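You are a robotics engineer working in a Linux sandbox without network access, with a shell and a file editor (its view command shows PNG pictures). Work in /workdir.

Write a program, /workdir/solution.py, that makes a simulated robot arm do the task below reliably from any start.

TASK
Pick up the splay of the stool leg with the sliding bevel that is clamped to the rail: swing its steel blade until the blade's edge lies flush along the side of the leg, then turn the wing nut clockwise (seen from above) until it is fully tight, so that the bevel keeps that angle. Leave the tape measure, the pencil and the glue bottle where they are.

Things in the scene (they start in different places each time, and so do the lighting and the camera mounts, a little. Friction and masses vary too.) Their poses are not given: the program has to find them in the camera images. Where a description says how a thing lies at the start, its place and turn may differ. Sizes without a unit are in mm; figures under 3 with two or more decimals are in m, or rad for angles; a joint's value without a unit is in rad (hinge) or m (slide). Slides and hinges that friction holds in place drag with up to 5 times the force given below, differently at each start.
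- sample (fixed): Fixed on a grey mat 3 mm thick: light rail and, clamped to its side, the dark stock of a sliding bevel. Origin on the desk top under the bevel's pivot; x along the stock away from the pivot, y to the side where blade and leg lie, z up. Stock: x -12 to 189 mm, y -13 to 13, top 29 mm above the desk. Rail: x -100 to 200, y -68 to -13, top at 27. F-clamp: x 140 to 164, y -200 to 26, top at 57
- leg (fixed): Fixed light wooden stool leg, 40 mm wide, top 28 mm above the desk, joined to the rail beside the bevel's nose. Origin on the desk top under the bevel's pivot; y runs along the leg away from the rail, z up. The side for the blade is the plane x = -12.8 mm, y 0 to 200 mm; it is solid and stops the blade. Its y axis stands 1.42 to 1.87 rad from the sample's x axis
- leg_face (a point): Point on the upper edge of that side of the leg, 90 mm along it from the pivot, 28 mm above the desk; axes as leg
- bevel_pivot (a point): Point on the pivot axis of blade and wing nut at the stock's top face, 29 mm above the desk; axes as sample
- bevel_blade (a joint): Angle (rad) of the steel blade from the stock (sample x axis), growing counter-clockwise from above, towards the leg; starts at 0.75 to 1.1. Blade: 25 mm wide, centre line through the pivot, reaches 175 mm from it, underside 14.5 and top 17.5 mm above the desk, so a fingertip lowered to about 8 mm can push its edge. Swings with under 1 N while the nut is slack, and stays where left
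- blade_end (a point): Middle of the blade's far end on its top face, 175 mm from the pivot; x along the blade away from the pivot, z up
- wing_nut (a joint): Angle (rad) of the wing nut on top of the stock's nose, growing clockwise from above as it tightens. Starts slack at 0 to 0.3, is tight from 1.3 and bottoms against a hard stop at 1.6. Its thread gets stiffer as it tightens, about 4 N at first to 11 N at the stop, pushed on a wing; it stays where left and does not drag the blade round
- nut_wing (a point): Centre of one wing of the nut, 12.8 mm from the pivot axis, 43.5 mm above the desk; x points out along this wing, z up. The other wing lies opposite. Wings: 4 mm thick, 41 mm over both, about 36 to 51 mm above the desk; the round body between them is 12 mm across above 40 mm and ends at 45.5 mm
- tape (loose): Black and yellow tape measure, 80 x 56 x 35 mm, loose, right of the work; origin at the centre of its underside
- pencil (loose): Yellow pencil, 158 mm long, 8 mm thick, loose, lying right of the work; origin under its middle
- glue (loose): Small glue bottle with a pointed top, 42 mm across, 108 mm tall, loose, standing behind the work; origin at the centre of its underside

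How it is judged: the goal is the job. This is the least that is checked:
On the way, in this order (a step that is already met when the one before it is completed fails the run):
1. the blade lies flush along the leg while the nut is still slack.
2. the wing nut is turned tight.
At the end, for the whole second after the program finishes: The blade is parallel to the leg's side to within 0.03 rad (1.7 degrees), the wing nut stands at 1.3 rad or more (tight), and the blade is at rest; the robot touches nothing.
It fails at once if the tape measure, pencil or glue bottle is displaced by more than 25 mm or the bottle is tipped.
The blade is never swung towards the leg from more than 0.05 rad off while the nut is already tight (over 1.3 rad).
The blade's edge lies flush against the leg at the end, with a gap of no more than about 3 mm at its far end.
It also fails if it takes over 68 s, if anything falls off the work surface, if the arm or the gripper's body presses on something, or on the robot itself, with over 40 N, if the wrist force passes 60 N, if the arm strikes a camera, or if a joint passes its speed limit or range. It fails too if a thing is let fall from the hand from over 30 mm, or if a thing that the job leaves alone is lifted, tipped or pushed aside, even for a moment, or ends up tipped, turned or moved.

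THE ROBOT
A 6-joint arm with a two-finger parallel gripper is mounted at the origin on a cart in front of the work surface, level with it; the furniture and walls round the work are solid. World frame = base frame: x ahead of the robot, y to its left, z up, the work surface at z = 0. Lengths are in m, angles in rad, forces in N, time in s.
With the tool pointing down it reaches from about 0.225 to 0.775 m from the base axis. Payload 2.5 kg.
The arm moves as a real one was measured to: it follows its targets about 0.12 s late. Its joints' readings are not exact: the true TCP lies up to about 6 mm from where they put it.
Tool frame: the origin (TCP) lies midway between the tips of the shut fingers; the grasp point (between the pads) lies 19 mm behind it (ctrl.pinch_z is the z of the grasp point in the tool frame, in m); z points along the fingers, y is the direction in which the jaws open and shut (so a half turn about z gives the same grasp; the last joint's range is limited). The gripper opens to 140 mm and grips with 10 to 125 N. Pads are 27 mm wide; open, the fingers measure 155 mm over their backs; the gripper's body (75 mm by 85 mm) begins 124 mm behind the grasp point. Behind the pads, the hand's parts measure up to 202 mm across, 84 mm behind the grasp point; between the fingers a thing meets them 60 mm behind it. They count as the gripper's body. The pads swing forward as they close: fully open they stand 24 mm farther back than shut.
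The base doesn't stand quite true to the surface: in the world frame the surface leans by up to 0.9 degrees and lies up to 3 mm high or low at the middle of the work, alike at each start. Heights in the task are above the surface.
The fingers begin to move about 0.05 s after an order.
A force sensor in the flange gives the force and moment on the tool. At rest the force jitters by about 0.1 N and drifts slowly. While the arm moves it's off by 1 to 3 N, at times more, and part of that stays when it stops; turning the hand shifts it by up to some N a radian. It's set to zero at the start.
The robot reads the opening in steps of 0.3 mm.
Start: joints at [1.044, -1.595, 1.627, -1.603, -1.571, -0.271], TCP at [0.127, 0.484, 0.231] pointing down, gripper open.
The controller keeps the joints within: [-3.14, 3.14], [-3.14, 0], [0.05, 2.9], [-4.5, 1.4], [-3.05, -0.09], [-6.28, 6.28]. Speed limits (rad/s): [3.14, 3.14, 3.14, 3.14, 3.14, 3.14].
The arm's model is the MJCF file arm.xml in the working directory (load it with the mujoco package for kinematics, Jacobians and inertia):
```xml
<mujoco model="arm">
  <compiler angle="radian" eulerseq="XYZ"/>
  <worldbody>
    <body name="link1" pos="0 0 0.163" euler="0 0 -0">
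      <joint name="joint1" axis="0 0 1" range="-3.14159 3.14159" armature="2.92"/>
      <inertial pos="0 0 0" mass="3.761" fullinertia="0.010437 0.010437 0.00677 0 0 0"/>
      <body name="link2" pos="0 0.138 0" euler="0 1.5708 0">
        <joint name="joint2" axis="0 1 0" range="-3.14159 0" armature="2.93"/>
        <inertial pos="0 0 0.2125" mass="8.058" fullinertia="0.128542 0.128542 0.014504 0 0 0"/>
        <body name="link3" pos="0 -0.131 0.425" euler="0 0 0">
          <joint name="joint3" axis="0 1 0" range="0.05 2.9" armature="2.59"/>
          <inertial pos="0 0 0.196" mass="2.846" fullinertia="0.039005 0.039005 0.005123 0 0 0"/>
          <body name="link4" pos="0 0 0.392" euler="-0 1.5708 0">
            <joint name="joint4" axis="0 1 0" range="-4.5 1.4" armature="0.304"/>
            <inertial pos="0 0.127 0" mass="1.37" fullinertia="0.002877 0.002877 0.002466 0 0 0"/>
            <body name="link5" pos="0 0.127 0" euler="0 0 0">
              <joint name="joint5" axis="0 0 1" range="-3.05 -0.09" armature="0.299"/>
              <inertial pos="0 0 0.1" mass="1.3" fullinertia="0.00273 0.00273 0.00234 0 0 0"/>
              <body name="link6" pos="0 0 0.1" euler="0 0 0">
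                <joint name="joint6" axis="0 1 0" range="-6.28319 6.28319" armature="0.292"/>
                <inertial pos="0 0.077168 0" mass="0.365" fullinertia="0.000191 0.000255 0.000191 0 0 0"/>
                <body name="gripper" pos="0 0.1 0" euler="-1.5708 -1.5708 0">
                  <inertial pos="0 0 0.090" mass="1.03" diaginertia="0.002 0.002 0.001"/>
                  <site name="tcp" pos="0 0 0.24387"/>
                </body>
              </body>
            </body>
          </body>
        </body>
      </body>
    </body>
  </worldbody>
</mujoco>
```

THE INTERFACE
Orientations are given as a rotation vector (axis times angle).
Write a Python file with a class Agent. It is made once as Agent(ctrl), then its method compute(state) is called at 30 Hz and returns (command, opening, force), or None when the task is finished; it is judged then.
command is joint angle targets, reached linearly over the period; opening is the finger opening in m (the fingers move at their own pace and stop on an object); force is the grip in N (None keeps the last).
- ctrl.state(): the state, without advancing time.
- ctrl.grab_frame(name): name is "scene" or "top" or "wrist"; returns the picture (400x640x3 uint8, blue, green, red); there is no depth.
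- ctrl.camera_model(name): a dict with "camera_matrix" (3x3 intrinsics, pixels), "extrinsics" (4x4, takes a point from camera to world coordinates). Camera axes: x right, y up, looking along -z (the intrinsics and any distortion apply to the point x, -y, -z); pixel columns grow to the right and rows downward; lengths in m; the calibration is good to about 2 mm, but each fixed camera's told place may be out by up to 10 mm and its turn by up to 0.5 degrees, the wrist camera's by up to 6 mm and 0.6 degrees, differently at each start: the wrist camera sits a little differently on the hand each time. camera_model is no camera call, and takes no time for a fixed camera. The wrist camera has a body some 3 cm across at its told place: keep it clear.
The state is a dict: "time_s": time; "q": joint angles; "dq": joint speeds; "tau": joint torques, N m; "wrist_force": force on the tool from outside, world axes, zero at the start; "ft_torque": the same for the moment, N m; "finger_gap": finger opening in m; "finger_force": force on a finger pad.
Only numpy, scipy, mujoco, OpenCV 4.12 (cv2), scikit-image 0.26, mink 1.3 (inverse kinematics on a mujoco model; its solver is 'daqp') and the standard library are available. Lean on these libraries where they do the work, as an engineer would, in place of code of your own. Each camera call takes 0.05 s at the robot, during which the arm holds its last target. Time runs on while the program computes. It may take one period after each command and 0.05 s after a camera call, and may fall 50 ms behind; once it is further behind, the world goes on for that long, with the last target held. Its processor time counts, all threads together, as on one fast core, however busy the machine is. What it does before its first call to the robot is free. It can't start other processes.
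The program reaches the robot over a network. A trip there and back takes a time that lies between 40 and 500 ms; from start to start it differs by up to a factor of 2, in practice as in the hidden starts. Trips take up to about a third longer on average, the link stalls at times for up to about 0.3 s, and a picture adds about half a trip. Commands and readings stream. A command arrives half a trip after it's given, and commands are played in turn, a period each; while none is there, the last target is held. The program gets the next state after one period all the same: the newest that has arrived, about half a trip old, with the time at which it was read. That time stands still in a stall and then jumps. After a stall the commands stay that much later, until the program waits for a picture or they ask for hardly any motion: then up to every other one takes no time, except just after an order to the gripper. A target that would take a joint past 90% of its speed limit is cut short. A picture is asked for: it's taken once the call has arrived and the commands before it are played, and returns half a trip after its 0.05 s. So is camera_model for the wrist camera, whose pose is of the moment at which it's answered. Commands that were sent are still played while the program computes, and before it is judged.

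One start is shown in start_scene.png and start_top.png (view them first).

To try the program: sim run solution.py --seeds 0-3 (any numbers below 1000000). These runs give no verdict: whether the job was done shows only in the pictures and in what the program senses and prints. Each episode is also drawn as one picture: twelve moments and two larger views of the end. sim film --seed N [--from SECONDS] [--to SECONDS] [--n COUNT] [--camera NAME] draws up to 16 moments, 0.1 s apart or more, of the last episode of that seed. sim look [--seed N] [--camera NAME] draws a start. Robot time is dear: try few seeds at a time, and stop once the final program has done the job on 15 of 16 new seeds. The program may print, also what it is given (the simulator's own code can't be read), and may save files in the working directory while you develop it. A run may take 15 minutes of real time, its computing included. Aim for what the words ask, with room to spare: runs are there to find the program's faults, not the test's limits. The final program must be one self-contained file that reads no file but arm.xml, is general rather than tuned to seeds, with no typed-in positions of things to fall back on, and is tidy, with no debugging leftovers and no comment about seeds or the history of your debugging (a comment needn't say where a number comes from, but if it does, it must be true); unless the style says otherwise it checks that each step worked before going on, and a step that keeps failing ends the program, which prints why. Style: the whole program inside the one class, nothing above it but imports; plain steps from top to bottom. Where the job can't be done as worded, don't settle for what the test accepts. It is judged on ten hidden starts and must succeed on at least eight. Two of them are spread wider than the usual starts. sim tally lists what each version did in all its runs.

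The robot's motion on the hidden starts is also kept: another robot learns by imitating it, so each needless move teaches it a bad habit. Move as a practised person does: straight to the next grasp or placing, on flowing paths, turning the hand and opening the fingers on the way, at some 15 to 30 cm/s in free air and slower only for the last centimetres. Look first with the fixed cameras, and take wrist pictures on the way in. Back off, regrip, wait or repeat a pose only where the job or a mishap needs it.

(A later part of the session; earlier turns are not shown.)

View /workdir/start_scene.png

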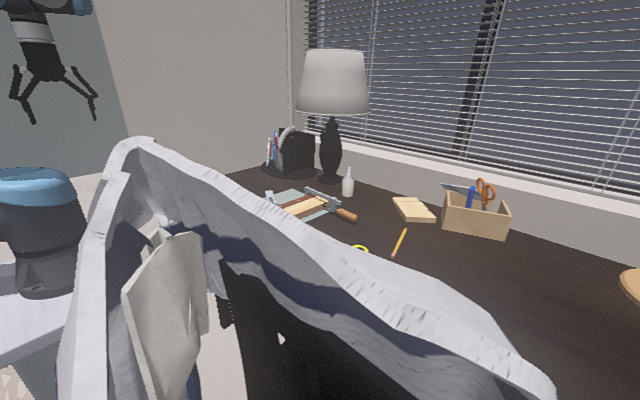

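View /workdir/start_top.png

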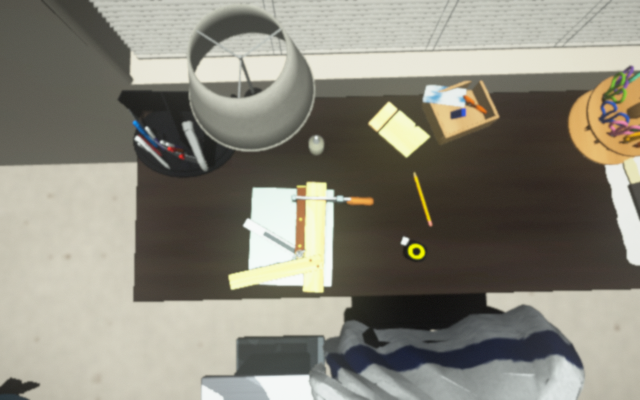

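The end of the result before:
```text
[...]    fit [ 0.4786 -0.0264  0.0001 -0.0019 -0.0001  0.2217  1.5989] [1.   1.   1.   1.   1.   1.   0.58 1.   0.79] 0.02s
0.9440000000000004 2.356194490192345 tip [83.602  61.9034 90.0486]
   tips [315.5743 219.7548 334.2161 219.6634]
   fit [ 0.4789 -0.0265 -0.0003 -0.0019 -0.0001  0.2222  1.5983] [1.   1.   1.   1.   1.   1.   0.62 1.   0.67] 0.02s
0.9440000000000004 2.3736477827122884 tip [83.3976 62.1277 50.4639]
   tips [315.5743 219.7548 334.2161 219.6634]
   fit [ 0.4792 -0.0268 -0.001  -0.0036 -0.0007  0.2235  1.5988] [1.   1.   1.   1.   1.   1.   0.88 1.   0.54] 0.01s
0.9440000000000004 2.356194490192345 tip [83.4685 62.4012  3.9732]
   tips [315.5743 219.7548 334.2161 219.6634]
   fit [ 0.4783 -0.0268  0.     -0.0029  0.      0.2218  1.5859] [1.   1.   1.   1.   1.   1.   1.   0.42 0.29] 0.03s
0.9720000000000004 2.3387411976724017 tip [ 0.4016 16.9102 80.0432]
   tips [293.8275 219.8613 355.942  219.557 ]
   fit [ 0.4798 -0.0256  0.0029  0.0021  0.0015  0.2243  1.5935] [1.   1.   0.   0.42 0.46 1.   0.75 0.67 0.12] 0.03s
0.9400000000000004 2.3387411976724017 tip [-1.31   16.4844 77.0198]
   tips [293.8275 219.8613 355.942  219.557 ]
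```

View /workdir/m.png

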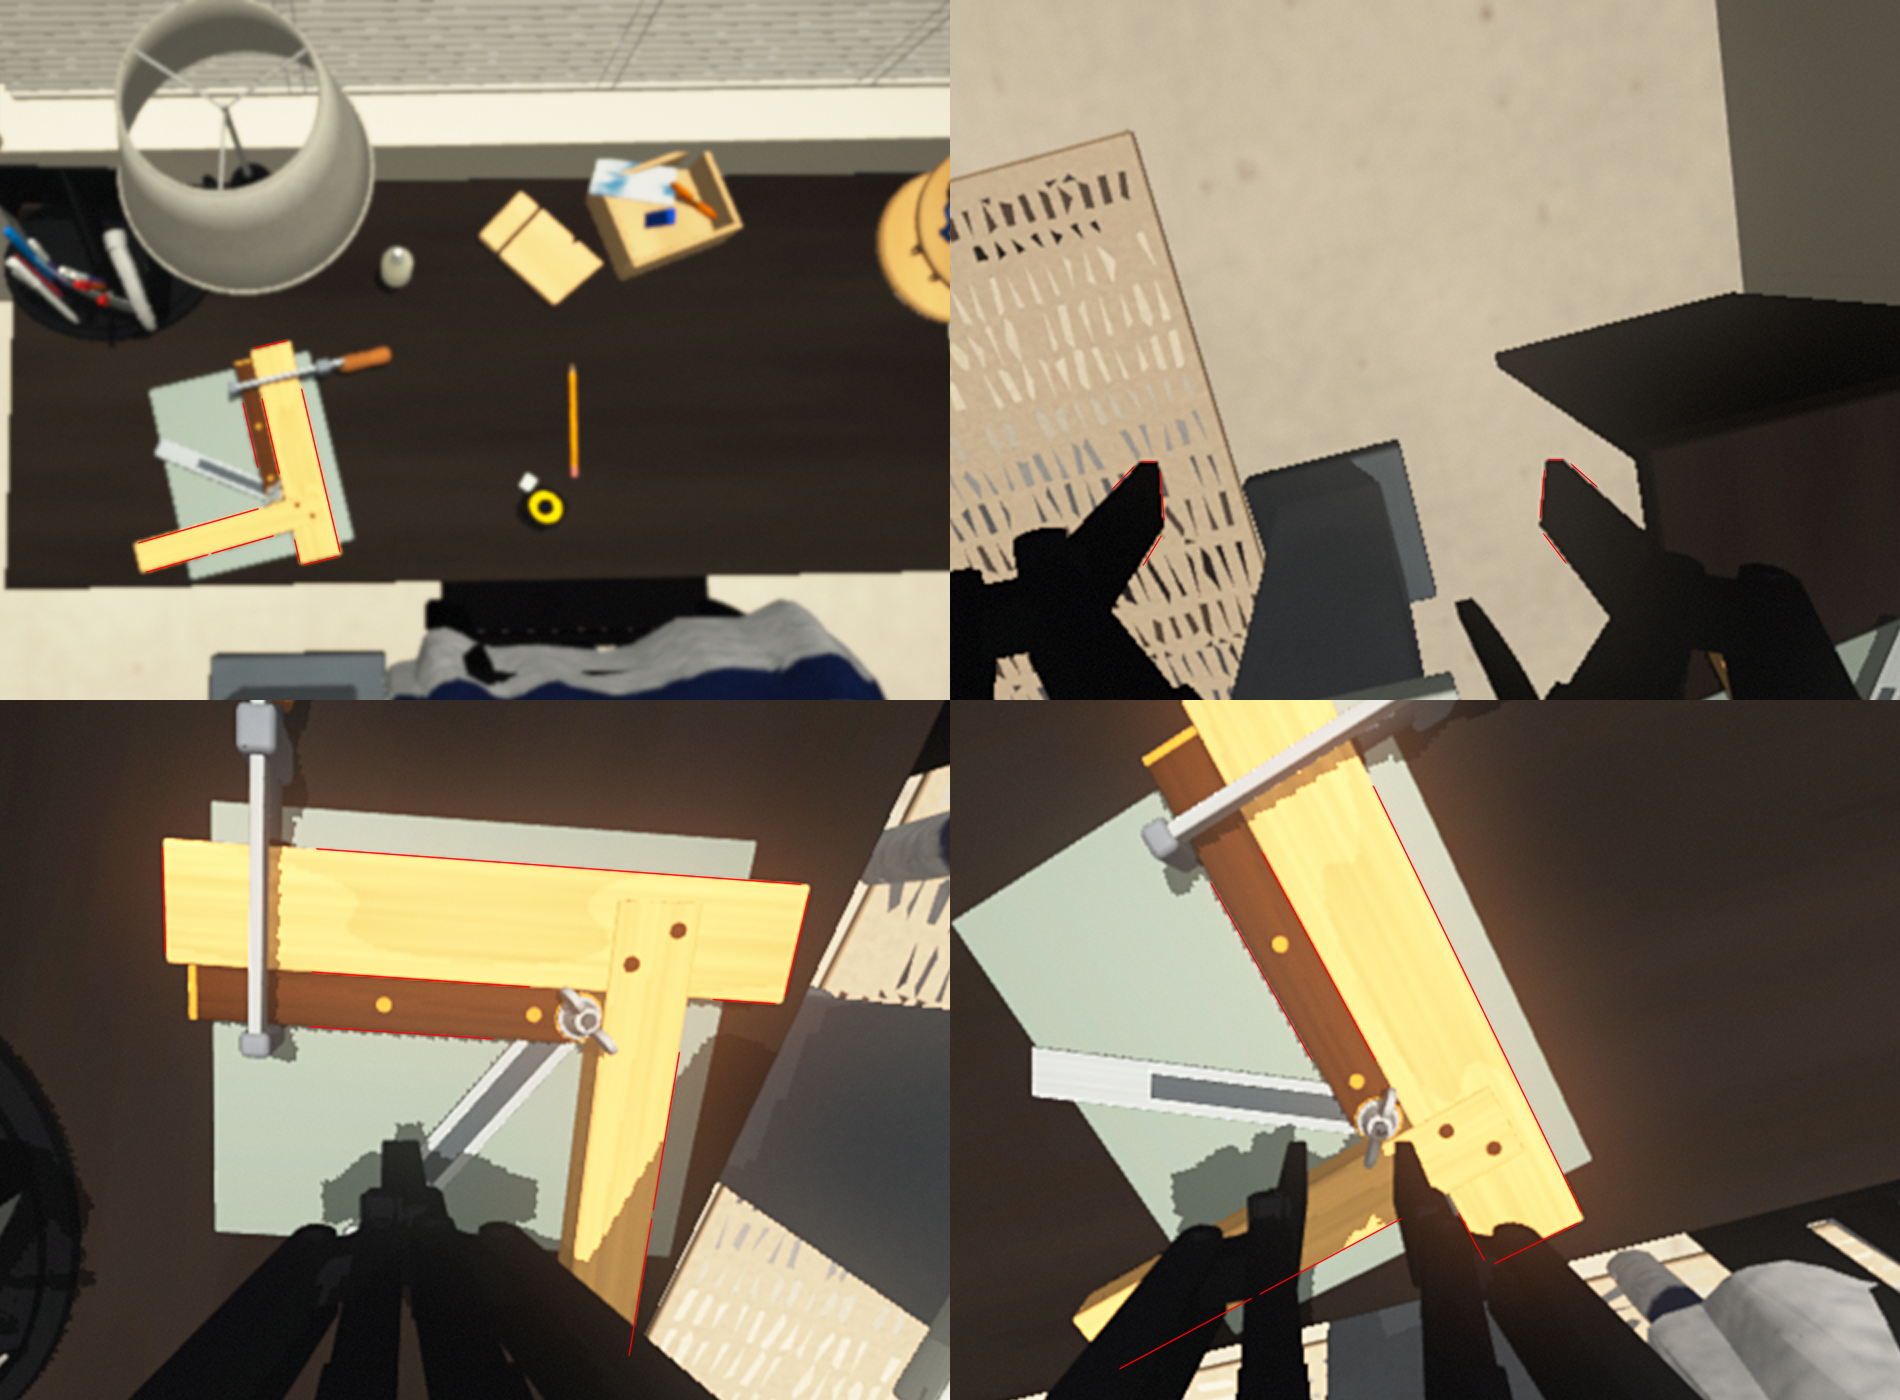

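```bash
cd /workdir; python - <<'E'
s=open('solution.py').read()
s=s.replace("self.work = self.fit_work(top, self.search_work(top))","self.work = self.fit_work(top, self.search_work(top), self.DOUBT_FROM_ABOVE)")
s=s.replace("self.work = self.fit_work(view, self.search_work(view, near=self.work))","self.work = self.fit_work(view, self.search_work(view, self.work), self.DOUBT_FIRST_LOOK)")
s=s.replace("self.work = self.fit_work(view, self.work)","self.work = self.fit_work(view, self.work, self.DOUBT_LATER)")
s=s.replace("def fit_work(self, view, start):","def fit_work(self, view, start, doubt):")
s=s.replace("""        prior = np.r_[start[:2], 0, 0, 0, start[5:]]
        spread = np.array([0.02, 0.02, 0.005, 0.005, 0.005, 0.1, 0.1])
""","")
s=s.replace("tints[use], prior, spread, start, (12, 7, 4, 3))","tints[use], start, doubt, (12, 7, 4, 3))")
s=s.replace("def fit_edges(self, picture, edges, tints, prior, spread, start, reaches):","def fit_edges(self, picture, edges, tints, start, doubt, reaches):")
s=s.replace("(parameters - prior) / spread","(parameters - start) / doubt").replace("x_scale=spread","x_scale=doubt")
s=s.replace("""np.array([0.002] * 3 + [0.003] * 3),
            np.zeros(6), (16""","""np.array([0.002] * 3 + [0.003] * 3),
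            (16""")
s=s.replace("""    TRIES = 3
""","""    TRIES = 3

    # How far a picture may be expected to shift each term of the work's pose.
    DOUBT_FROM_ABOVE = np.array([0.02, 0.02, 0.0005, 0.001, 0.001, 0.1, 0.2])
    DOUBT_FIRST_LOOK = np.array([0.02, 0.02, 0.005, 0.005, 0.005, 0.05, 0.05])
    DOUBT_LATER = np.array([0.002, 0.002, 0.0002, 0.001, 0.001, 0.005, 0.001])
""")
open('solution.py','w').write(s)
E
cat > dev.py <<'E'
import sys,pickle,time,numpy as np
sys.path.insert(0,'/workdir')
import solution
np.set_printoptions(precision=4,suppress=True,linewidth=170)
class Agent(solution.Agent):
    def __init__(s,c):
        s.log=[]; s.views=[]; s.tag=''; super().__init__(c)
    def compute(s,st):
        r=super().compute(st); s.log.append((s.tag,s.target.copy(),s.opening,st))
        if r is None:
            f='d/r_%d.pkl'%int(time.time()*1000); pickle.dump(dict(log=s.log,views=s.views,mount=getattr(s,'mount',None)),open(f,'wb')); print(f)
        return r
    def fixed_view(s,n):
        v=super().fixed_view(n); s.views.append((v[0].astype('u1'),v[1],v[2],s.state)); return v
    def wrist_view(s):
        s.tag='view'; v=yield from super().wrist_view(); s.views.append((v[0].astype('u1'),v[1],v[2],s.state)); return v
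    def fit_edges(s,*a):
        p,f=super().fit_edges(*a); print('%.1f fit'%s.state['time_s'],p,f.round(1)); return p,f
    def find_blade(s,v):
        r=super().find_blade(v); print('   blade',np.round(r,3),end=''); return r
    def find_wings(s,v):
        r=super().find_wings(v); print('  wings %.3f'%r); return r
    def move(s,*a,**k):
        s.tag='move%.1f'%s.state['time_s']; yield from super().move(*a,**k)
    def hold(s,*a,**k):
        s.tag='hold%.1f'%s.state['time_s']; yield from super().hold(*a,**k)
    def press(s,d,*a,**k):
        s.tag='press%.1f'%s.state['time_s']; p=s.target.copy(); r=yield from super().press(d,*a,**k)
        print('%.1f press'%s.state['time_s'],r,'gone %.4f'%((s.target-p)@d),'lag %.4f'%(s.lag()@d)); return r
E
cat > plot.py <<'E'
import pickle,glob,sys,numpy as np,cv2,mujoco
np.set_printoptions(precision=2,suppress=True,linewidth=190)
m=mujoco.MjModel.from_xml_path('arm.xml'); d=mujoco.MjData(m)
def fk(q):
    d.qpos[:]=q; mujoco.mj_kinematics(m,d); R=d.site_xmat[0].reshape(3,3); return np.r_[d.site_xpos[0],np.arctan2(R[1,0],R[0,0])]
o=pickle.load(open(sorted(glob.glob('d/r_*'))[int(sys.argv[1])],'rb'))
t0,t1,k=float(sys.argv[2]),float(sys.argv[3]),int(sys.argv[4])
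for tag,tg,op,st in o['log'][::k]:
    if t0<=st['time_s']<=t1:
        p=fk(st['q']); e=tg-p; e[3]=(e[3]+np.pi)%(2*np.pi)-np.pi
        print('%.2f %-9s'%(st['time_s'],tag),p[:3]*1e3,'%.3f'%p[3],'lag',e[:3]*1e3,'%.3f'%e[3],'F',st['wrist_force'],'Tz %.2f gap %.1f ff %.0f'%(st['ft_torque'][2],st['finger_gap']*1e3,st['finger_force']))
V=[cv2.resize(v[0],None,fx=1.5,fy=1.5,interpolation=cv2.INTER_CUBIC) for v in ([o['views'][0]]+o['views'][2:]+[o['views'][-1]]*3)[:4]]
cv2.imwrite('m.png',np.vstack([np.hstack(V[:2]),np.hstack(V[2:])]))
E
sim run dev.py --seeds 2; python plot.py -1 3.5 30 3
```

View /workdir/m.png

```text
seed 2: ran (22.71 s, 0.37 s of it while the program computed)
  peaks (forces smoothed over 0.04 s; joint_speed as a share of its limit): {'wrist_N': 20.36, 'joint_speed': 0.56}
  printed:
    0.0 fit [ 0.5091 -0.0338  0.0007 -0.0002 -0.0004 -0.2132  1.4621] [0.8 1.  1.  1.  1.  1.  1.  1. ]
       blade 0.860.0 fit [ 0.0052 -0.0003  0.0023  0.0021  0.0005 -0.0044] [1.  1.  1.  0.3 1.  1.  0.9 0. ]
    4.4 fit [ 0.5025 -0.0404  0.0003  0.0006  0.0078 -0.2068  1.4501] [1.  1.  1.  1.  1.  1.  1.  1.  0.8]
       blade 0.86  wings 2.182
    7.8 press True gone 0.0059 lag 0.0018
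    9.5 fit [ 0.5025 -0.0403  0.0003  0.      0.0083 -0.2045  1.4496] [1.  1.  1.  1.  1.  1.  1.  0.8 0.7]
       blade 1.268  wings 2.182
    13.1 press True gone 0.0056 lag 0.0017
    14.8 fit [ 0.5025 -0.0403  0.0004 -0.0004  0.0086 -0.2047  1.4494] [1.  1.  1.  1.  1.  1.  1.  0.8 0.7]
       blade 1.264  wings 2.147
    18.5 press True gone 0.0056 lag 0.0017
    20.4 fit [ 0.5025 -0.0404  0.0004 -0.0007  0.009  -0.2044  1.4493] [1.  1.  1.  1.  1.  1.  1.  0.8 0.6]
       blade 1.256  wings 2.147
    Stopped: the blade does not come to lie flush along the leg
    d/r_1799220790059.pkl
seed 2 drawn, picture: /workdir/pics/film_3_2.png
1 run
3.54 move0.0   [522.11  75.7   93.44] -1.358 lag [ 45.41 -47.29 -16.04] -0.308 F [-0.71  1.31  0.25] Tz -0.01 gap 0.0 ff 0
3.64 move0.0   [539.57  57.66  87.36] -1.476 lag [ 43.84 -45.66 -15.51] -0.297 F [-2.77 -0.6   1.07] Tz -0.01 gap 0.0 ff 0
3.73 move0.0   [555.57  41.12  81.79] -1.585 lag [ 39.04 -40.68 -13.84] -0.265 F [-2.84 -0.02 -0.01] Tz -0.01 gap 0.0 ff 0
3.84 move0.0   [573.78  22.23  75.39] -1.708 lag [ 26.16 -27.3   -9.3 ] -0.178 F [-2.51  0.69  1.14] Tz -0.01 gap 0.0 ff 0
3.93 move0.0   [586.51   8.89  70.79] -1.794 lag [ 14.5  -15.06  -5.08] -0.099 F [-0.83  0.85  0.23] Tz -0.01 gap 0.0 ff 0
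4.03 view      [595.6   -0.71  67.46] -1.856 lag [ 5.41 -5.46 -1.74] -0.037 F [-0.31 -0.04 -0.79] Tz -0.00 gap 0.0 ff 0
4.12 view      [599.47  -4.75  66.12] -1.882 lag [ 1.54 -1.42 -0.4 ] -0.011 F [-2.37  0.3   0.17] Tz 0.00 gap 0.0 ff 0
4.48 move4.4   [601.01  -6.17  65.71] -1.893 lag [-0.04 -0.04 -0.22] -0.000 F [-2.07  1.26  0.43] Tz -0.01 gap 0.0 ff 0
4.58 move4.4   [601.01  -6.17  65.72] -1.893 lag [-0.48 -0.43 -2.33] -0.000 F [-1.95  1.36  0.59] Tz -0.00 gap 0.0 ff 0
4.68 move4.4   [601.    -6.21  65.58] -1.893 lag [-1.53 -1.36 -7.58] -0.001 F [-1.96  1.07  0.63] Tz -0.00 gap 0.0 ff 0
4.73 move4.4   [600.95  -6.29  65.17] -1.893 lag [ -2.98  -2.63 -15.75] -0.003 F [-1.46  1.33  1.03] Tz 0.00 gap 0.0 ff 0
4.73 move4.4   [600.95  -6.29  65.17] -1.893 lag [ -4.48  -3.96 -25.98] -0.004 F [-1.46  1.33  1.03] Tz 0.00 gap 0.0 ff 0
4.98 move4.4   [599.49  -7.46  58.44] -1.894 lag [ -4.18  -3.81 -29.66] -0.004 F [-2.15  0.86 -0.5 ] Tz 0.01 gap 0.0 ff 0
5.08 move4.4   [599.13  -8.09  55.06] -1.894 lag [ -4.52  -3.76 -35.83] -0.004 F [-1.58  1.08  0.25] Tz -0.01 gap 0.0 ff 0
5.18 move4.4   [597.75  -9.29  46.82] -1.896 lag [ -3.42  -2.76 -34.34] -0.003 F [-2.09  0.7  -0.25] Tz 0.00 gap 0.0 ff 0
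5.28 move4.4   [596.44 -10.38  37.65] -1.897 lag [ -2.16  -1.7  -28.4 ] -0.002 F [-1.82  1.14  0.52] Tz -0.01 gap 0.0 ff 0
5.37 move4.4   [595.39 -11.25  28.29] -1.897 lag [ -1.12  -0.84 -19.68] -0.001 F [-2.42  1.67 -0.41] Tz -0.01 gap 0.0 ff 0
5.46 move5.4   [594.68 -11.75  19.86] -1.898 lag [ -0.6    0.18 -11.25] -0.000 F [-2.28  0.66 -0.49] Tz -0.00 gap 0.0 ff 0
5.58 move5.4   [594.26 -12.02  12.08] -1.898 lag [-1.15  3.01 -3.46] -0.000 F [-2.87  1.64  0.19] Tz -0.01 gap 0.0 ff 0
5.68 move5.4   [594.17 -12.05   9.39] -1.898 lag [-3.19  8.38 -0.75] 0.000 F [-1.85  0.62 -0.07] Tz -0.01 gap 0.0 ff 0
5.78 move5.4   [594.1  -11.72   8.71] -1.898 lag [-6.51 15.48 -0.04] -0.000 F [-2.02  0.84  0.73] Tz 0.01 gap 0.0 ff 0
5.88 move5.4   [593.47 -10.02   8.62] -1.898 lag [-10.37  21.53   0.1 ] 0.000 F [-1.62 -0.05  0.23] Tz 0.01 gap 0.0 ff 0
5.98 move5.4   [591.8   -5.86   8.59] -1.898 lag [-13.91  24.68   0.17] 0.000 F [-1.84  0.42 -0.06] Tz -0.00 gap 0.0 ff 0
6.08 move5.4   [588.99   0.48   8.64] -1.899 lag [-16.97  25.12   0.17] 0.000 F [-2.41 -0.62 -0.14] Tz -0.00 gap -0.0 ff 0
6.17 move5.4   [585.37   7.35   8.68] -1.898 lag [-19.77  24.38   0.18] 0.000 F [-1.73  0.24  0.15] Tz -0.00 gap -0.0 ff 0
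6.28 move5.4   [580.59  14.82   8.74] -1.898 lag [-20.86  21.59   0.17] 0.000 F [-1.72 -1.18 -0.43] Tz 0.00 gap -0.0 ff 0
6.38 move5.4   [574.61  22.43   8.8 ] -1.898 lag [-18.68  16.82   0.14] 0.000 F [-1.98  0.14 -0.6 ] Tz 0.00 gap -0.0 ff 0
6.47 move5.4   [568.98  28.34   8.86] -1.898 lag [-14.55  12.     0.1 ] 0.000 F [-1.53  0.35 -0.06] Tz -0.01 gap -0.0 ff 0
6.58 press6.6  [562.88  33.74   8.91] -1.898 lag [-8.61  6.71  0.04] -0.000 F [-1.4  -0.   -0.98] Tz 0.01 gap -0.0 ff 0
6.67 press6.6  [558.12  37.52   8.97] -1.898 lag [-3.85  2.93 -0.02] -0.000 F [-1.94  0.15 -0.68] Tz -0.00 gap -0.0 ff 0
6.78 press6.6  [555.55  39.52   9.06] -1.898 lag [-1.47  1.   -0.11] -0.000 F [-1.38  0.45 -0.21] Tz -0.01 gap -0.0 ff 0
6.86 press6.6  [554.64  40.14   9.03] -1.898 lag [-1.13  0.57 -0.07] -0.000 F [-1.44  0.26  0.33] Tz -0.00 gap -0.0 ff 0
6.97 press6.6  [554.31  40.34   9.02] -1.898 lag [-1.37  0.57 -0.05] 0.000 F [-1.48  0.03  0.23] Tz 0.00 gap -0.0 ff 0
7.07 press6.6  [553.91  40.51   9.01] -1.898 lag [-1.54  0.59 -0.04] 0.000 F [-1.32  0.21  0.19] Tz -0.00 gap -0.0 ff 0
7.17 press6.6  [553.37  40.74   9.02] -1.898 lag [-1.56  0.55 -0.04] 0.000 F [-1.11  1.02  0.09] Tz -0.01 gap -0.0 ff 0
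7.28 press6.6  [552.82  40.99   9.02] -1.898 lag [-1.58  0.5  -0.04] 0.000 F [-1.59  1.01  0.08] Tz -0.01 gap -0.0 ff 0
7.38 press6.6  [552.27  41.23   9.02] -1.898 lag [-1.59  0.44 -0.04] -0.000 F [-0.97  1.6  -0.32] Tz -0.02 gap -0.0 ff 0
7.48 press6.6  [551.71  41.43   9.03] -1.898 lag [-1.6   0.44 -0.04] -0.000 F [-1.09  1.67 -0.38] Tz -0.02 gap -0.0 ff 0
7.58 press6.6  [551.2   41.61   9.04] -1.898 lag [-1.66  0.45 -0.04] -0.000 F [-0.92  1.49 -0.16] Tz -0.01 gap -0.0 ff 0
7.68 press6.6  [550.64  41.81   9.05] -1.898 lag [-1.66  0.44 -0.06] -0.000 F [ 0.69  0.61 -1.7 ] Tz -0.00 gap -0.0 ff 1
7.78 press6.6  [550.42  41.87   9.11] -1.898 lag [-1.74  0.48 -0.11] 0.000 F [ 4.64  0.16 -5.69] Tz -0.02 gap -0.0 ff 3
7.88 move7.8   [550.23  41.92   9.16] -1.898 lag [-0.91  0.22  0.59] 0.000 F [ 8.56 -0.72 -8.95] Tz -0.01 gap -0.0 ff 5
7.98 move7.8   [550.08  41.97   9.2 ] -1.899 lag [ 1.38 -0.55  5.01] 0.000 F [ 11.95  -1.2  -11.62] Tz -0.01 gap -0.0 ff 7
8.08 move7.8   [550.07  41.93   9.35] -1.899 lag [ 3.47 -1.19 15.12] 0.000 F [ 12.22  -0.73 -16.42] Tz -0.01 gap -0.0 ff 7
8.18 move7.8   [550.58  41.58  11.49] -1.899 lag [ 3.97 -1.15 27.88] 0.000 F [ 0.09 -0.33 -3.18] Tz -0.00 gap -0.0 ff 1
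8.27 move7.8   [551.78  41.24  16.91] -1.898 lag [ 1.17 -3.63 38.16] 0.025 F [-2.64  1.02 -1.27] Tz 0.00 gap -0.0 ff 0
8.38 move7.8   [553.63  40.67  29.39] -1.898 lag [ -7.68 -14.1   35.3 ] 0.125 F [-2.31  1.05 -1.04] Tz -0.00 gap -0.0 ff 0
8.47 move7.8   [554.06  39.67  44.4 ] -1.890 lag [-16.49 -26.25  25.32] 0.236 F [-0.39  1.02  0.72] Tz -0.00 gap -0.0 ff 0
8.57 move7.8   [550.48  33.33  57.67] -1.832 lag [-21.61 -33.52  14.92] 0.301 F [-1.12  1.11 -0.57] Tz -0.01 gap -0.0 ff 0
8.67 move7.8   [544.01  23.13  65.29] -1.741 lag [-23.93 -37.07   8.92] 0.334 F [-1.3   1.75  0.19] Tz -0.02 gap 18.3 ff 0
8.78 move7.8   [535.01   9.03  70.42] -1.615 lag [-22.98 -35.53   4.59] 0.322 F [-1.93  0.26 -0.03] Tz -0.01 gap 35.8 ff 0
8.88 move7.8   [525.57  -5.7   73.17] -1.482 lag [-19.21 -29.66   2.08] 0.269 F [-2.57  0.57 -0.21] Tz -0.01 gap 36.0 ff 0
8.97 move7.8   [517.77 -17.88  74.43] -1.372 lag [-14.11 -21.7    0.87] 0.198 F [-2.04 -0.17  0.32] Tz -0.02 gap 36.0 ff 0
9.07 move7.8   [510.57 -29.03  75.07] -1.272 lag [ -7.46 -11.4    0.24] 0.105 F [-2.93 -0.47  0.09] Tz -0.01 gap 36.0 ff 0
9.18 view      [505.62 -36.67  75.29] -1.203 lag [-2.51 -3.76  0.02] 0.036 F [-2.01 -0.12 -0.73] Tz -0.02 gap 36.0 ff 0
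9.28 view      [503.81 -39.47  75.34] -1.177 lag [-0.69 -0.96 -0.04] 0.011 F [-1.85 -0.18 -0.43] Tz 0.00 gap 36.0 ff 0
9.57 move9.5   [503.12 -40.42  75.31] -1.167 lag [ 0.31  0.29 -0.06] -0.003 F [-2.36  0.12  0.16] Tz -0.02 gap 36.0 ff 0
9.62 move9.5   [503.12 -40.42  75.31] -1.167 lag [ 3.28  3.05 -0.5 ] -0.035 F [-2.29  0.28  0.1 ] Tz -0.01 gap 36.0 ff 0
9.77 move9.5   [503.21 -40.29  75.29] -1.168 lag [10.76  9.98 -1.64] -0.113 F [-2.14  0.31  0.16] Tz -0.01 gap 17.8 ff 0
9.88 move9.5   [503.66 -39.92  75.23] -1.173 lag [22.3  20.78 -3.4 ] -0.235 F [-2.71 -0.09 -0.43] Tz -0.02 gap 0.0 ff 0
9.96 move9.5   [505.64 -38.11  74.9 ] -1.194 lag [34.49 32.16 -5.23] -0.362 F [-2.88 -1.18  0.03] Tz -0.00 gap 0.0 ff 0
10.07 move9.5   [513.17 -31.22  73.87] -1.274 lag [40.74 38.11 -6.29] -0.428 F [-3.04 -1.07  0.26] Tz -0.01 gap 0.0 ff 0
10.17 move9.5   [523.14 -22.04  72.42] -1.378 lag [41.45 38.87 -6.47] -0.436 F [-2.4  -0.7   0.49] Tz -0.00 gap 0.0 ff 0
10.27 move9.5   [536.48  -9.67  70.41] -1.518 lag [34.05 32.04 -5.36] -0.359 F [-1.96 -0.69  0.42] Tz -0.00 gap 0.0 ff 0
10.38 move9.5   [551.09   4.02  68.13] -1.671 lag [21.22 20.   -3.35] -0.225 F [-2.92  0.49  0.4 ] Tz -0.00 gap 0.0 ff 0
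10.47 move10.4  [561.27  13.61  66.5 ] -1.778 lag [11.09 10.47 -1.96] -0.119 F [-2.42  1.24 -0.36] Tz 0.00 gap 0.0 ff 0
10.57 move10.4  [568.76  20.75  65.25] -1.857 lag [ 3.59  3.33 -2.82] -0.040 F [-1.56  1.57 -0.71] Tz 0.01 gap 0.0 ff 0
10.68 move10.4  [571.56  23.37  64.82] -1.886 lag [ 0.75  0.71 -7.77] -0.010 F [-1.35  1.75 -0.03] Tz -0.01 gap 0.0 ff 0
10.78 move10.4  [572.25  23.97  64.07] -1.894 lag [ -0.02   0.11 -15.54] -0.002 F [-1.91  1.04  0.4 ] Tz 0.00 gap 0.0 ff 0
10.87 move10.4  [572.42  24.05  61.66] -1.896 lag [ -0.27   0.03 -23.2 ] -0.001 F [-2.32  0.68  0.47] Tz 0.01 gap 0.0 ff 0
10.97 move10.4  [572.43  24.06  56.07] -1.896 lag [ -0.37   0.02 -27.77] -0.000 F [-2.13  1.39  0.77] Tz -0.01 gap 0.0 ff 0
11.07 move10.4  [572.36  24.05  47.64] -1.896 lag [ -0.37   0.03 -28.61] -0.000 F [-2.62  0.8   0.98] Tz 0.00 gap 0.0 ff 0
11.17 move10.4  [572.23  24.06  37.81] -1.896 lag [ -0.29   0.02 -25.3 ] -0.000 F [-2.49  1.34  0.36] Tz -0.00 gap 0.0 ff 0
11.26 move10.4  [572.11  24.06  28.65] -1.896 lag [ -0.2    0.02 -19.25] 0.000 F [-1.67  1.15  0.05] Tz -0.01 gap 0.0 ff 0
11.37 move10.4  [571.95  24.07  19.02] -1.896 lag [ -0.04   0.01 -10.25] 0.000 F [-2.39  0.47 -0.37] Tz 0.01 gap 0.0 ff 0
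11.47 move11.4  [571.84  24.08  12.49] -1.896 lag [-0.38  0.45 -3.72] 0.000 F [-2.13  0.64  0.  ] Tz 0.00 gap 0.0 ff 0
11.57 move11.4  [571.79  24.1    9.65] -1.896 lag [-2.55  2.7  -0.86] 0.000 F [-1.96  0.91 -0.37] Tz 0.00 gap 0.0 ff 0
11.68 move11.4  [571.62  24.34   8.89] -1.896 lag [-7.25  6.98 -0.06] 0.000 F [-2.28  0.61  0.02] Tz -0.00 gap 0.0 ff 0
11.76 move11.4  [570.64  25.34   8.79] -1.897 lag [-12.34  10.79   0.09] 0.000 F [-1.21  1.03  0.43] Tz 0.00 gap 0.0 ff 0
11.88 move11.4  [566.73  29.08   8.79] -1.897 lag [-11.96   9.51   0.13] 0.000 F [-1.23  0.35  0.35] Tz 0.00 gap 0.0 ff 0
11.97 move11.4  [561.74  33.35   8.83] -1.897 lag [-8.04  5.95  0.1 ] 0.000 F [-1.89  1.46  0.56] Tz -0.00 gap 0.0 ff 0
12.07 press12.0 [557.05  36.96   8.9 ] -1.896 lag [-3.39  2.37  0.02] -0.000 F [-1.89  1.08 -0.31] Tz 0.01 gap 0.0 ff 0
12.18 press12.0 [554.53  38.8    8.99] -1.896 lag [-1.06  0.6  -0.07] -0.000 F [-1.96  1.39 -0.34] Tz -0.00 gap 0.0 ff 0
12.28 press12.0 [553.83  39.25   8.96] -1.896 lag [-0.92  0.33 -0.03] -0.000 F [-1.94  0.69  0.01] Tz 0.00 gap 0.0 ff 0
12.37 press12.0 [553.64  39.33   8.93] -1.896 lag [-1.31  0.45 -0.  ] -0.000 F [-1.84  0.91 -0.13] Tz -0.01 gap 0.0 ff 0
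12.47 press12.0 [553.21  39.48   8.92] -1.896 lag [-1.45  0.49  0.01] -0.000 F [-1.83  0.48 -0.08] Tz -0.00 gap 0.0 ff 0
12.56 press12.0 [552.72  39.64   8.92] -1.896 lag [-1.52  0.52  0.02] -0.000 F [-1.86  0.77 -0.01] Tz -0.00 gap 0.0 ff 0
12.66 press12.0 [552.16  39.83   8.93] -1.896 lag [-1.53  0.52  0.01] -0.000 F [-1.86  0.58  0.16] Tz -0.00 gap 0.0 ff 0
12.76 press12.0 [551.59  40.03   8.94] -1.896 lag [-1.53  0.52  0.01] -0.000 F [-1.94  0.53  0.24] Tz 0.01 gap 0.0 ff 0
12.87 press12.0 [550.98  40.24   8.94] -1.896 lag [-1.49  0.5   0.01] -0.000 F [-2.19  1.07  0.5 ] Tz 0.00 gap 0.0 ff 0
12.97 press12.0 [550.41  40.43   8.95] -1.896 lag [-1.48  0.5   0.01] -0.000 F [-1.85  0.66  0.19] Tz 0.02 gap 0.0 ff 0
13.07 press12.0 [550.09  40.53   9.01] -1.897 lag [-1.7   0.58 -0.05] 0.000 F [ 2.98 -0.42 -3.99] Tz -0.01 gap -0.0 ff 2
13.18 move13.1  [549.88  40.59   9.05] -1.897 lag [-0.86  0.31  0.66] 0.000 F [ 6.86 -1.17 -7.65] Tz -0.01 gap -0.0 ff 4
13.27 move13.1  [549.7   40.64   9.1 ] -1.897 lag [ 1.45 -0.45  5.02] 0.000 F [ 10.37  -1.57 -10.99] Tz -0.02 gap -0.0 ff 6
13.38 move13.1  [549.69  40.6    9.32] -1.897 lag [ 3.54 -1.08 14.99] 0.000 F [ 10.51  -1.71 -13.39] Tz -0.01 gap -0.0 ff 6
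13.47 move13.1  [550.21  40.33  11.46] -1.897 lag [ 4.05 -1.11 27.63] 0.000 F [-1.02  0.54 -1.94] Tz -0.01 gap -0.0 ff 1
13.57 move13.1  [551.8   39.92  18.35] -1.897 lag [ 0.99 -3.29 36.39] 0.024 F [-2.36  1.36 -1.3 ] Tz -0.00 gap -0.0 ff 0
13.67 move13.1  [553.45  39.42  30.35] -1.897 lag [ -7.55 -13.56  34.17] 0.123 F [-1.83  0.44 -0.63] Tz -0.00 gap -0.0 ff 0
13.77 move13.1  [553.71  38.27  45.36] -1.887 lag [-16.17 -25.38  24.28] 0.232 F [-1.35  2.11 -0.49] Tz -0.01 gap -0.0 ff 0
13.87 move13.1  [549.86  31.66  58.28] -1.825 lag [-21.01 -32.22  14.27] 0.294 F [-1.86  1.52 -0.6 ] Tz -0.01 gap -0.0 ff 0
13.97 move13.1  [542.64  20.4   66.16] -1.723 lag [-22.57 -34.55   8.05] 0.317 F [-2.28  1.71  1.08] Tz -0.01 gap 14.0 ff 0
14.07 move13.1  [534.26   7.44  70.62] -1.605 lag [-22.24 -34.01   4.4 ] 0.313 F [-1.29  0.64  0.67] Tz -0.01 gap 35.5 ff 0
14.17 move13.1  [525.55  -6.01  73.14] -1.481 lag [-19.2  -29.33   2.14] 0.271 F [-0.69  0.61  1.14] Tz -0.01 gap 36.0 ff 0
14.28 move13.1  [516.43 -20.1   74.58] -1.352 lag [-12.78 -19.41   0.75] 0.180 F [-2.83  0.29 -0.38] Tz -0.00 gap 36.0 ff 0
14.38 move13.1  [509.59 -30.57  75.14] -1.257 lag [-6.48 -9.78  0.2 ] 0.092 F [-1.61 -0.66 -0.4 ] Tz -0.01 gap 36.0 ff 0
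14.47 view      [505.61 -36.63  75.31] -1.201 lag [-2.5  -3.72  0.03] 0.037 F [-2.73 -0.29 -0.01] Tz -0.01 gap 36.0 ff 0
14.57 view      [503.71 -39.53  75.37] -1.174 lag [-0.6  -0.82 -0.03] 0.010 F [-2.51  0.52  0.32] Tz -0.02 gap 36.0 ff 0
14.87 move14.8  [503.12 -40.35  75.35] -1.165 lag [ 0.31  0.3  -0.06] -0.003 F [-1.85  0.37 -0.17] Tz -0.01 gap 36.0 ff 0
14.95 move14.8  [503.11 -40.35  75.34] -1.164 lag [ 3.29  3.04 -0.5 ] -0.035 F [-1.96  0.62 -0.1 ] Tz -0.01 gap 36.0 ff 0
15.07 move14.8  [503.39 -40.07  75.3 ] -1.167 lag [10.63  9.78 -1.63] -0.112 F [-2.21  0.51 -0.04] Tz -0.01 gap 15.6 ff 0
15.18 move14.8  [505.08 -38.57  75.07] -1.186 lag [20.99 19.39 -3.23] -0.220 F [-3.4   0.15 -0.01] Tz -0.01 gap 0.0 ff 0
15.28 move14.8  [510.42 -33.73  74.29] -1.243 lag [29.89 27.67 -4.62] -0.313 F [-3.96 -0.29  0.09] Tz 0.00 gap 0.0 ff 0
15.38 move14.8  [520.21 -24.83  72.88] -1.345 lag [33.95 31.53 -5.32] -0.356 F [-3.58  0.93  0.98] Tz -0.01 gap 0.0 ff 0
15.47 move14.8  [533.16 -12.96  70.93] -1.481 lag [31.73 29.55 -5.01] -0.334 F [-3.58 -0.52  1.13] Tz -0.01 gap 0.0 ff 0
15.57 move14.8  [545.17  -1.84  69.06] -1.606 lag [25.7  23.94 -4.04] -0.271 F [-2.69  1.24  0.89] Tz -0.00 gap 0.0 ff 0
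15.66 move14.8  [556.45   8.63  67.3 ] -1.725 lag [16.2  15.12 -2.55] -0.172 F [-1.17  1.44  0.13] Tz -0.01 gap 0.0 ff 0
15.78 move15.7  [566.82  18.36  65.6 ] -1.833 lag [ 5.89  5.44 -1.1 ] -0.064 F [-1.43  1.6   0.22] Tz -0.01 gap 0.0 ff 0
15.88 move15.7  [571.11  22.39  64.96] -1.878 lag [ 1.58  1.42 -2.55] -0.018 F [-1.99  1.52  0.26] Tz -0.00 gap 0.0 ff 0
15.97 move15.7  [572.34  23.52  64.66] -1.892 lag [ 0.3   0.28 -7.64] -0.005 F [-1.84  0.61  0.3 ] Tz 0.00 gap 0.0 ff 0
16.07 move15.7  [572.71  23.76  63.6 ] -1.896 lag [ -0.14   0.04 -15.11] -0.001 F [-2.39  1.09  0.73] Tz -0.01 gap 0.0 ff 0
16.15 move15.7  [572.78  23.78  61.3 ] -1.897 lag [ -0.3    0.02 -22.86] -0.000 F [-2.31  0.66  0.3 ] Tz -0.00 gap 0.0 ff 0
16.27 move15.7  [572.77  23.77  53.5 ] -1.897 lag [ -0.37   0.02 -25.24] -0.000 F [-2.08  0.53  0.54] Tz -0.01 gap 0.0 ff 0
16.37 move15.7  [572.66  23.77  45.17] -1.897 lag [ -0.34   0.02 -26.18] -0.000 F [-1.9   0.74  0.77] Tz -0.00 gap 0.0 ff 0
16.48 move15.7  [572.52  23.77  34.42] -1.897 lag [ -0.26   0.02 -21.95] 0.000 F [-1.81  0.43 -0.25] Tz -0.00 gap 0.0 ff 0
16.57 move15.7  [572.39  23.77  25.42] -1.897 lag [ -0.16   0.01 -16.06] 0.000 F [-2.13  0.53  0.25] Tz 0.00 gap 0.0 ff 0
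16.66 move15.7  [572.26  23.78  17.79] -1.897 lag [-0.03  0.01 -9.06] 0.000 F [-1.64  1.01 -0.4 ] Tz -0.01 gap 0.0 ff 0
16.75 move16.7  [572.17  23.79  12.46] -1.897 lag [-0.39  0.46 -3.72] 0.000 F [-2.51  0.55  0.07] Tz 0.01 gap 0.0 ff 0
16.79 move16.7  [572.15  23.79  10.94] -1.897 lag [-2.62  2.77 -2.18] 0.000 F [-2.19  0.6  -0.41] Tz -0.00 gap 0.0 ff 0
16.97 move16.7  [572.09  23.91   8.82] -1.897 lag [-7.51  7.26 -0.02] -0.000 F [-2.02  0.66  0.21] Tz -0.00 gap 0.0 ff 0
17.07 move16.7  [572.    24.01   8.75] -1.897 lag [-13.58  12.07   0.1 ] -0.000 F [-1.92  1.03 -0.04] Tz 0.01 gap 0.0 ff 0
17.18 move16.7  [570.78  25.25   8.74] -1.897 lag [-15.95  13.33   0.14] 0.000 F [-2.28  0.16 -0.06] Tz 0.01 gap 0.0 ff 0
17.27 move16.7  [567.38  28.52   8.75] -1.897 lag [-13.63  10.79   0.14] 0.000 F [-1.26  0.8   0.2 ] Tz 0.00 gap 0.0 ff 0
17.37 press17.3 [562.39  32.87   8.78] -1.897 lag [-8.68  6.47  0.11] 0.000 F [-1.85  1.95 -0.02] Tz 0.00 gap 0.0 ff 0
17.47 press17.3 [557.47  36.7    8.86] -1.897 lag [-3.76  2.64  0.03] -0.000 F [-2.37  0.89 -0.93] Tz -0.00 gap 0.0 ff 0
17.57 press17.3 [554.71  38.73   8.96] -1.897 lag [-1.21  0.69 -0.07] -0.000 F [-1.92  1.17 -0.03] Tz 0.00 gap 0.0 ff 0
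17.68 press17.3 [553.9   39.25   8.92] -1.897 lag [-0.97  0.36 -0.02] -0.000 F [-1.89  0.83 -0.04] Tz 0.00 gap 0.0 ff 0
17.77 press17.3 [553.7   39.34   8.91] -1.897 lag [-1.34  0.46 -0.01] -0.000 F [-1.67  0.82 -0.24] Tz 0.00 gap 0.0 ff 0
17.87 press17.3 [553.28  39.49   8.89] -1.897 lag [-1.49  0.5   0.01] -0.000 F [-1.67  0.98  0.08] Tz 0.00 gap 0.0 ff 0
17.95 press17.3 [552.83  39.64   8.89] -1.897 lag [-1.61  0.55  0.02] -0.000 F [-2.11  0.68 -0.07] Tz 0.00 gap 0.0 ff 0
18.06 press17.3 [552.23  39.84   8.9 ] -1.897 lag [-1.58  0.54  0.02] 0.000 F [-1.91  0.89  0.1 ] Tz 0.00 gap 0.0 ff 0
18.18 press17.3 [551.56  40.07   8.91] -1.897 lag [-1.48  0.5   0.01] -0.000 F [-1.53  0.71  0.28] Tz -0.01 gap 0.0 ff 0
18.27 press17.3 [551.04  40.24   8.91] -1.897 lag [-1.53  0.52  0.01] 0.000 F [-1.92  1.24  0.4 ] Tz -0.01 gap 0.0 ff 0
18.37 press17.3 [550.48  40.43   8.92] -1.897 lag [-1.53  0.52  0.01] 0.000 F [-1.79  1.14  0.6 ] Tz -0.00 gap 0.0 ff 0
18.48 press17.3 [550.12  40.55   8.97] -1.897 lag [-1.7   0.58 -0.04] 0.000 F [ 2.24  0.4  -3.84] Tz -0.02 gap -0.0 ff 2
18.57 move18.5  [549.92  40.61   9.01] -1.897 lag [-1.33  0.46  0.18] 0.000 F [ 6.16 -0.32 -7.13] Tz -0.03 gap -0.0 ff 4
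18.66 move18.5  [549.74  40.67   9.05] -1.897 lag [ 0.58 -0.17  2.96] 0.000 F [  9.85  -1.22 -10.23] Tz -0.02 gap -0.0 ff 6
18.77 move18.5  [549.64  40.68   9.13] -1.897 lag [ 2.98 -0.93 11.12] 0.000 F [ 11.96  -1.32 -13.98] Tz -0.02 gap -0.0 ff 7
18.87 move18.5  [549.91  40.46  10.06] -1.897 lag [ 4.11 -1.14 23.74] 0.000 F [ 5.74 -0.91 -8.57] Tz -0.02 gap -0.0 ff 4
18.97 move18.5  [550.96  40.19  14.77] -1.897 lag [ 3.06 -1.54 35.06] 0.005 F [-2.14  1.74 -1.39] Tz -0.00 gap -0.0 ff 0
18.97 move18.5  [550.96  40.19  14.77] -1.897 lag [ -2.48 -10.25  47.18] 0.082 F [-2.14  1.74 -1.39] Tz -0.00 gap -0.0 ff 0
19.17 move18.5  [554.36  39.27  35.66] -1.897 lag [-13.97 -21.92  32.57] 0.192 F [-2.2   1.26  1.45] Tz 0.00 gap -0.0 ff 0
19.27 move18.5  [554.16  39.27  39.54] -1.897 lag [-22.38 -35.27  32.2 ] 0.309 F [-2.17  0.65 -1.79] Tz -0.01 gap -0.0 ff 0
19.36 move18.5  [553.17  37.71  48.82] -1.882 lag [-30.16 -47.29  24.94] 0.413 F [-1.57  2.21 -1.06] Tz -0.01 gap -0.0 ff 0
19.48 move18.5  [547.58  28.31  61.46] -1.799 lag [-33.05 -51.    13.37] 0.445 F [-2.33  1.39  0.53] Tz -0.01 gap -0.0 ff 0
19.57 move18.5  [539.91  16.24  67.94] -1.695 lag [-31.97 -49.12   7.3 ] 0.430 F [-1.78  0.52 -0.66] Tz -0.00 gap 22.3 ff 0
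19.68 move18.5  [531.38   3.04  71.61] -1.580 lag [-27.1  -41.59   3.73] 0.365 F [-1.79  0.49  0.28] Tz -0.02 gap 36.0 ff 0
19.77 move18.5  [522.67 -10.43  73.71] -1.462 lag [-19.49 -29.81   1.65] 0.262 F [-1.74  0.1   0.56] Tz -0.01 gap 36.0 ff 0
19.86 view      [515.82 -21.05  74.67] -1.370 lag [-12.68 -19.25   0.69] 0.170 F [-3.03 -0.21 -0.61] Tz -0.01 gap 36.0 ff 0
19.97 view      [508.72 -31.89  75.21] -1.275 lag [-5.58 -8.41  0.15] 0.076 F [-2.77 -0.01 -1.05] Tz -0.02 gap 36.0 ff 0
20.07 view      [504.99 -37.64  75.39] -1.225 lag [-1.85 -2.66 -0.03] 0.026 F [-2.42 -0.28  0.44] Tz -0.01 gap 36.0 ff 0
20.17 view      [503.54 -39.77  75.39] -1.206 lag [-0.4  -0.53 -0.03] 0.006 F [-2.49 -0.07 -0.02] Tz -0.01 gap 36.0 ff 0
20.48 move20.4  [503.15 -40.3   75.36] -1.200 lag [ 0.95  0.86 -0.15] -0.009 F [-2.09  0.46 -0.24] Tz -0.02 gap 36.0 ff 0
20.58 move20.4  [503.15 -40.29  75.36] -1.200 lag [ 5.71  5.16 -0.87] -0.057 F [-2.17  0.38 -0.23] Tz -0.02 gap 35.0 ff 0
20.69 move20.4  [503.77 -39.74  75.28] -1.206 lag [15.08 13.65 -2.3 ] -0.150 F [-2.    0.45 -0.66] Tz -0.02 gap 9.5 ff 0
20.78 move20.4  [506.29 -37.5   74.86] -1.232 lag [26.75 24.25 -4.04] -0.265 F [-2.88 -0.05 -0.31] Tz -0.00 gap 0.0 ff 0
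20.89 move20.4  [514.09 -30.58  73.81] -1.310 lag [34.34 31.27 -5.32] -0.340 F [-3.19 -1.2   0.02] Tz 0.01 gap 0.0 ff 0
20.98 move20.4  [524.92 -20.88  72.22] -1.417 lag [36.55 33.37 -5.72] -0.363 F [-2.1  -0.2   0.23] Tz -0.01 gap 0.0 ff 0
21.07 move20.4  [537.42  -9.59  70.32] -1.540 lag [32.29 29.53 -5.07] -0.321 F [-1.86  0.99  0.73] Tz 0.00 gap 0.0 ff 0
21.19 move20.4  [553.57   5.09  67.83] -1.700 lag [19.36 17.77 -3.06] -0.194 F [-3.07  1.34  0.09] Tz -0.01 gap 0.0 ff 0
21.29 move20.4  [564.34  15.    66.08] -1.806 lag [ 8.94  8.18 -1.37] -0.091 F [-1.46  2.11  0.09] Tz 0.01 gap 0.0 ff 0
```

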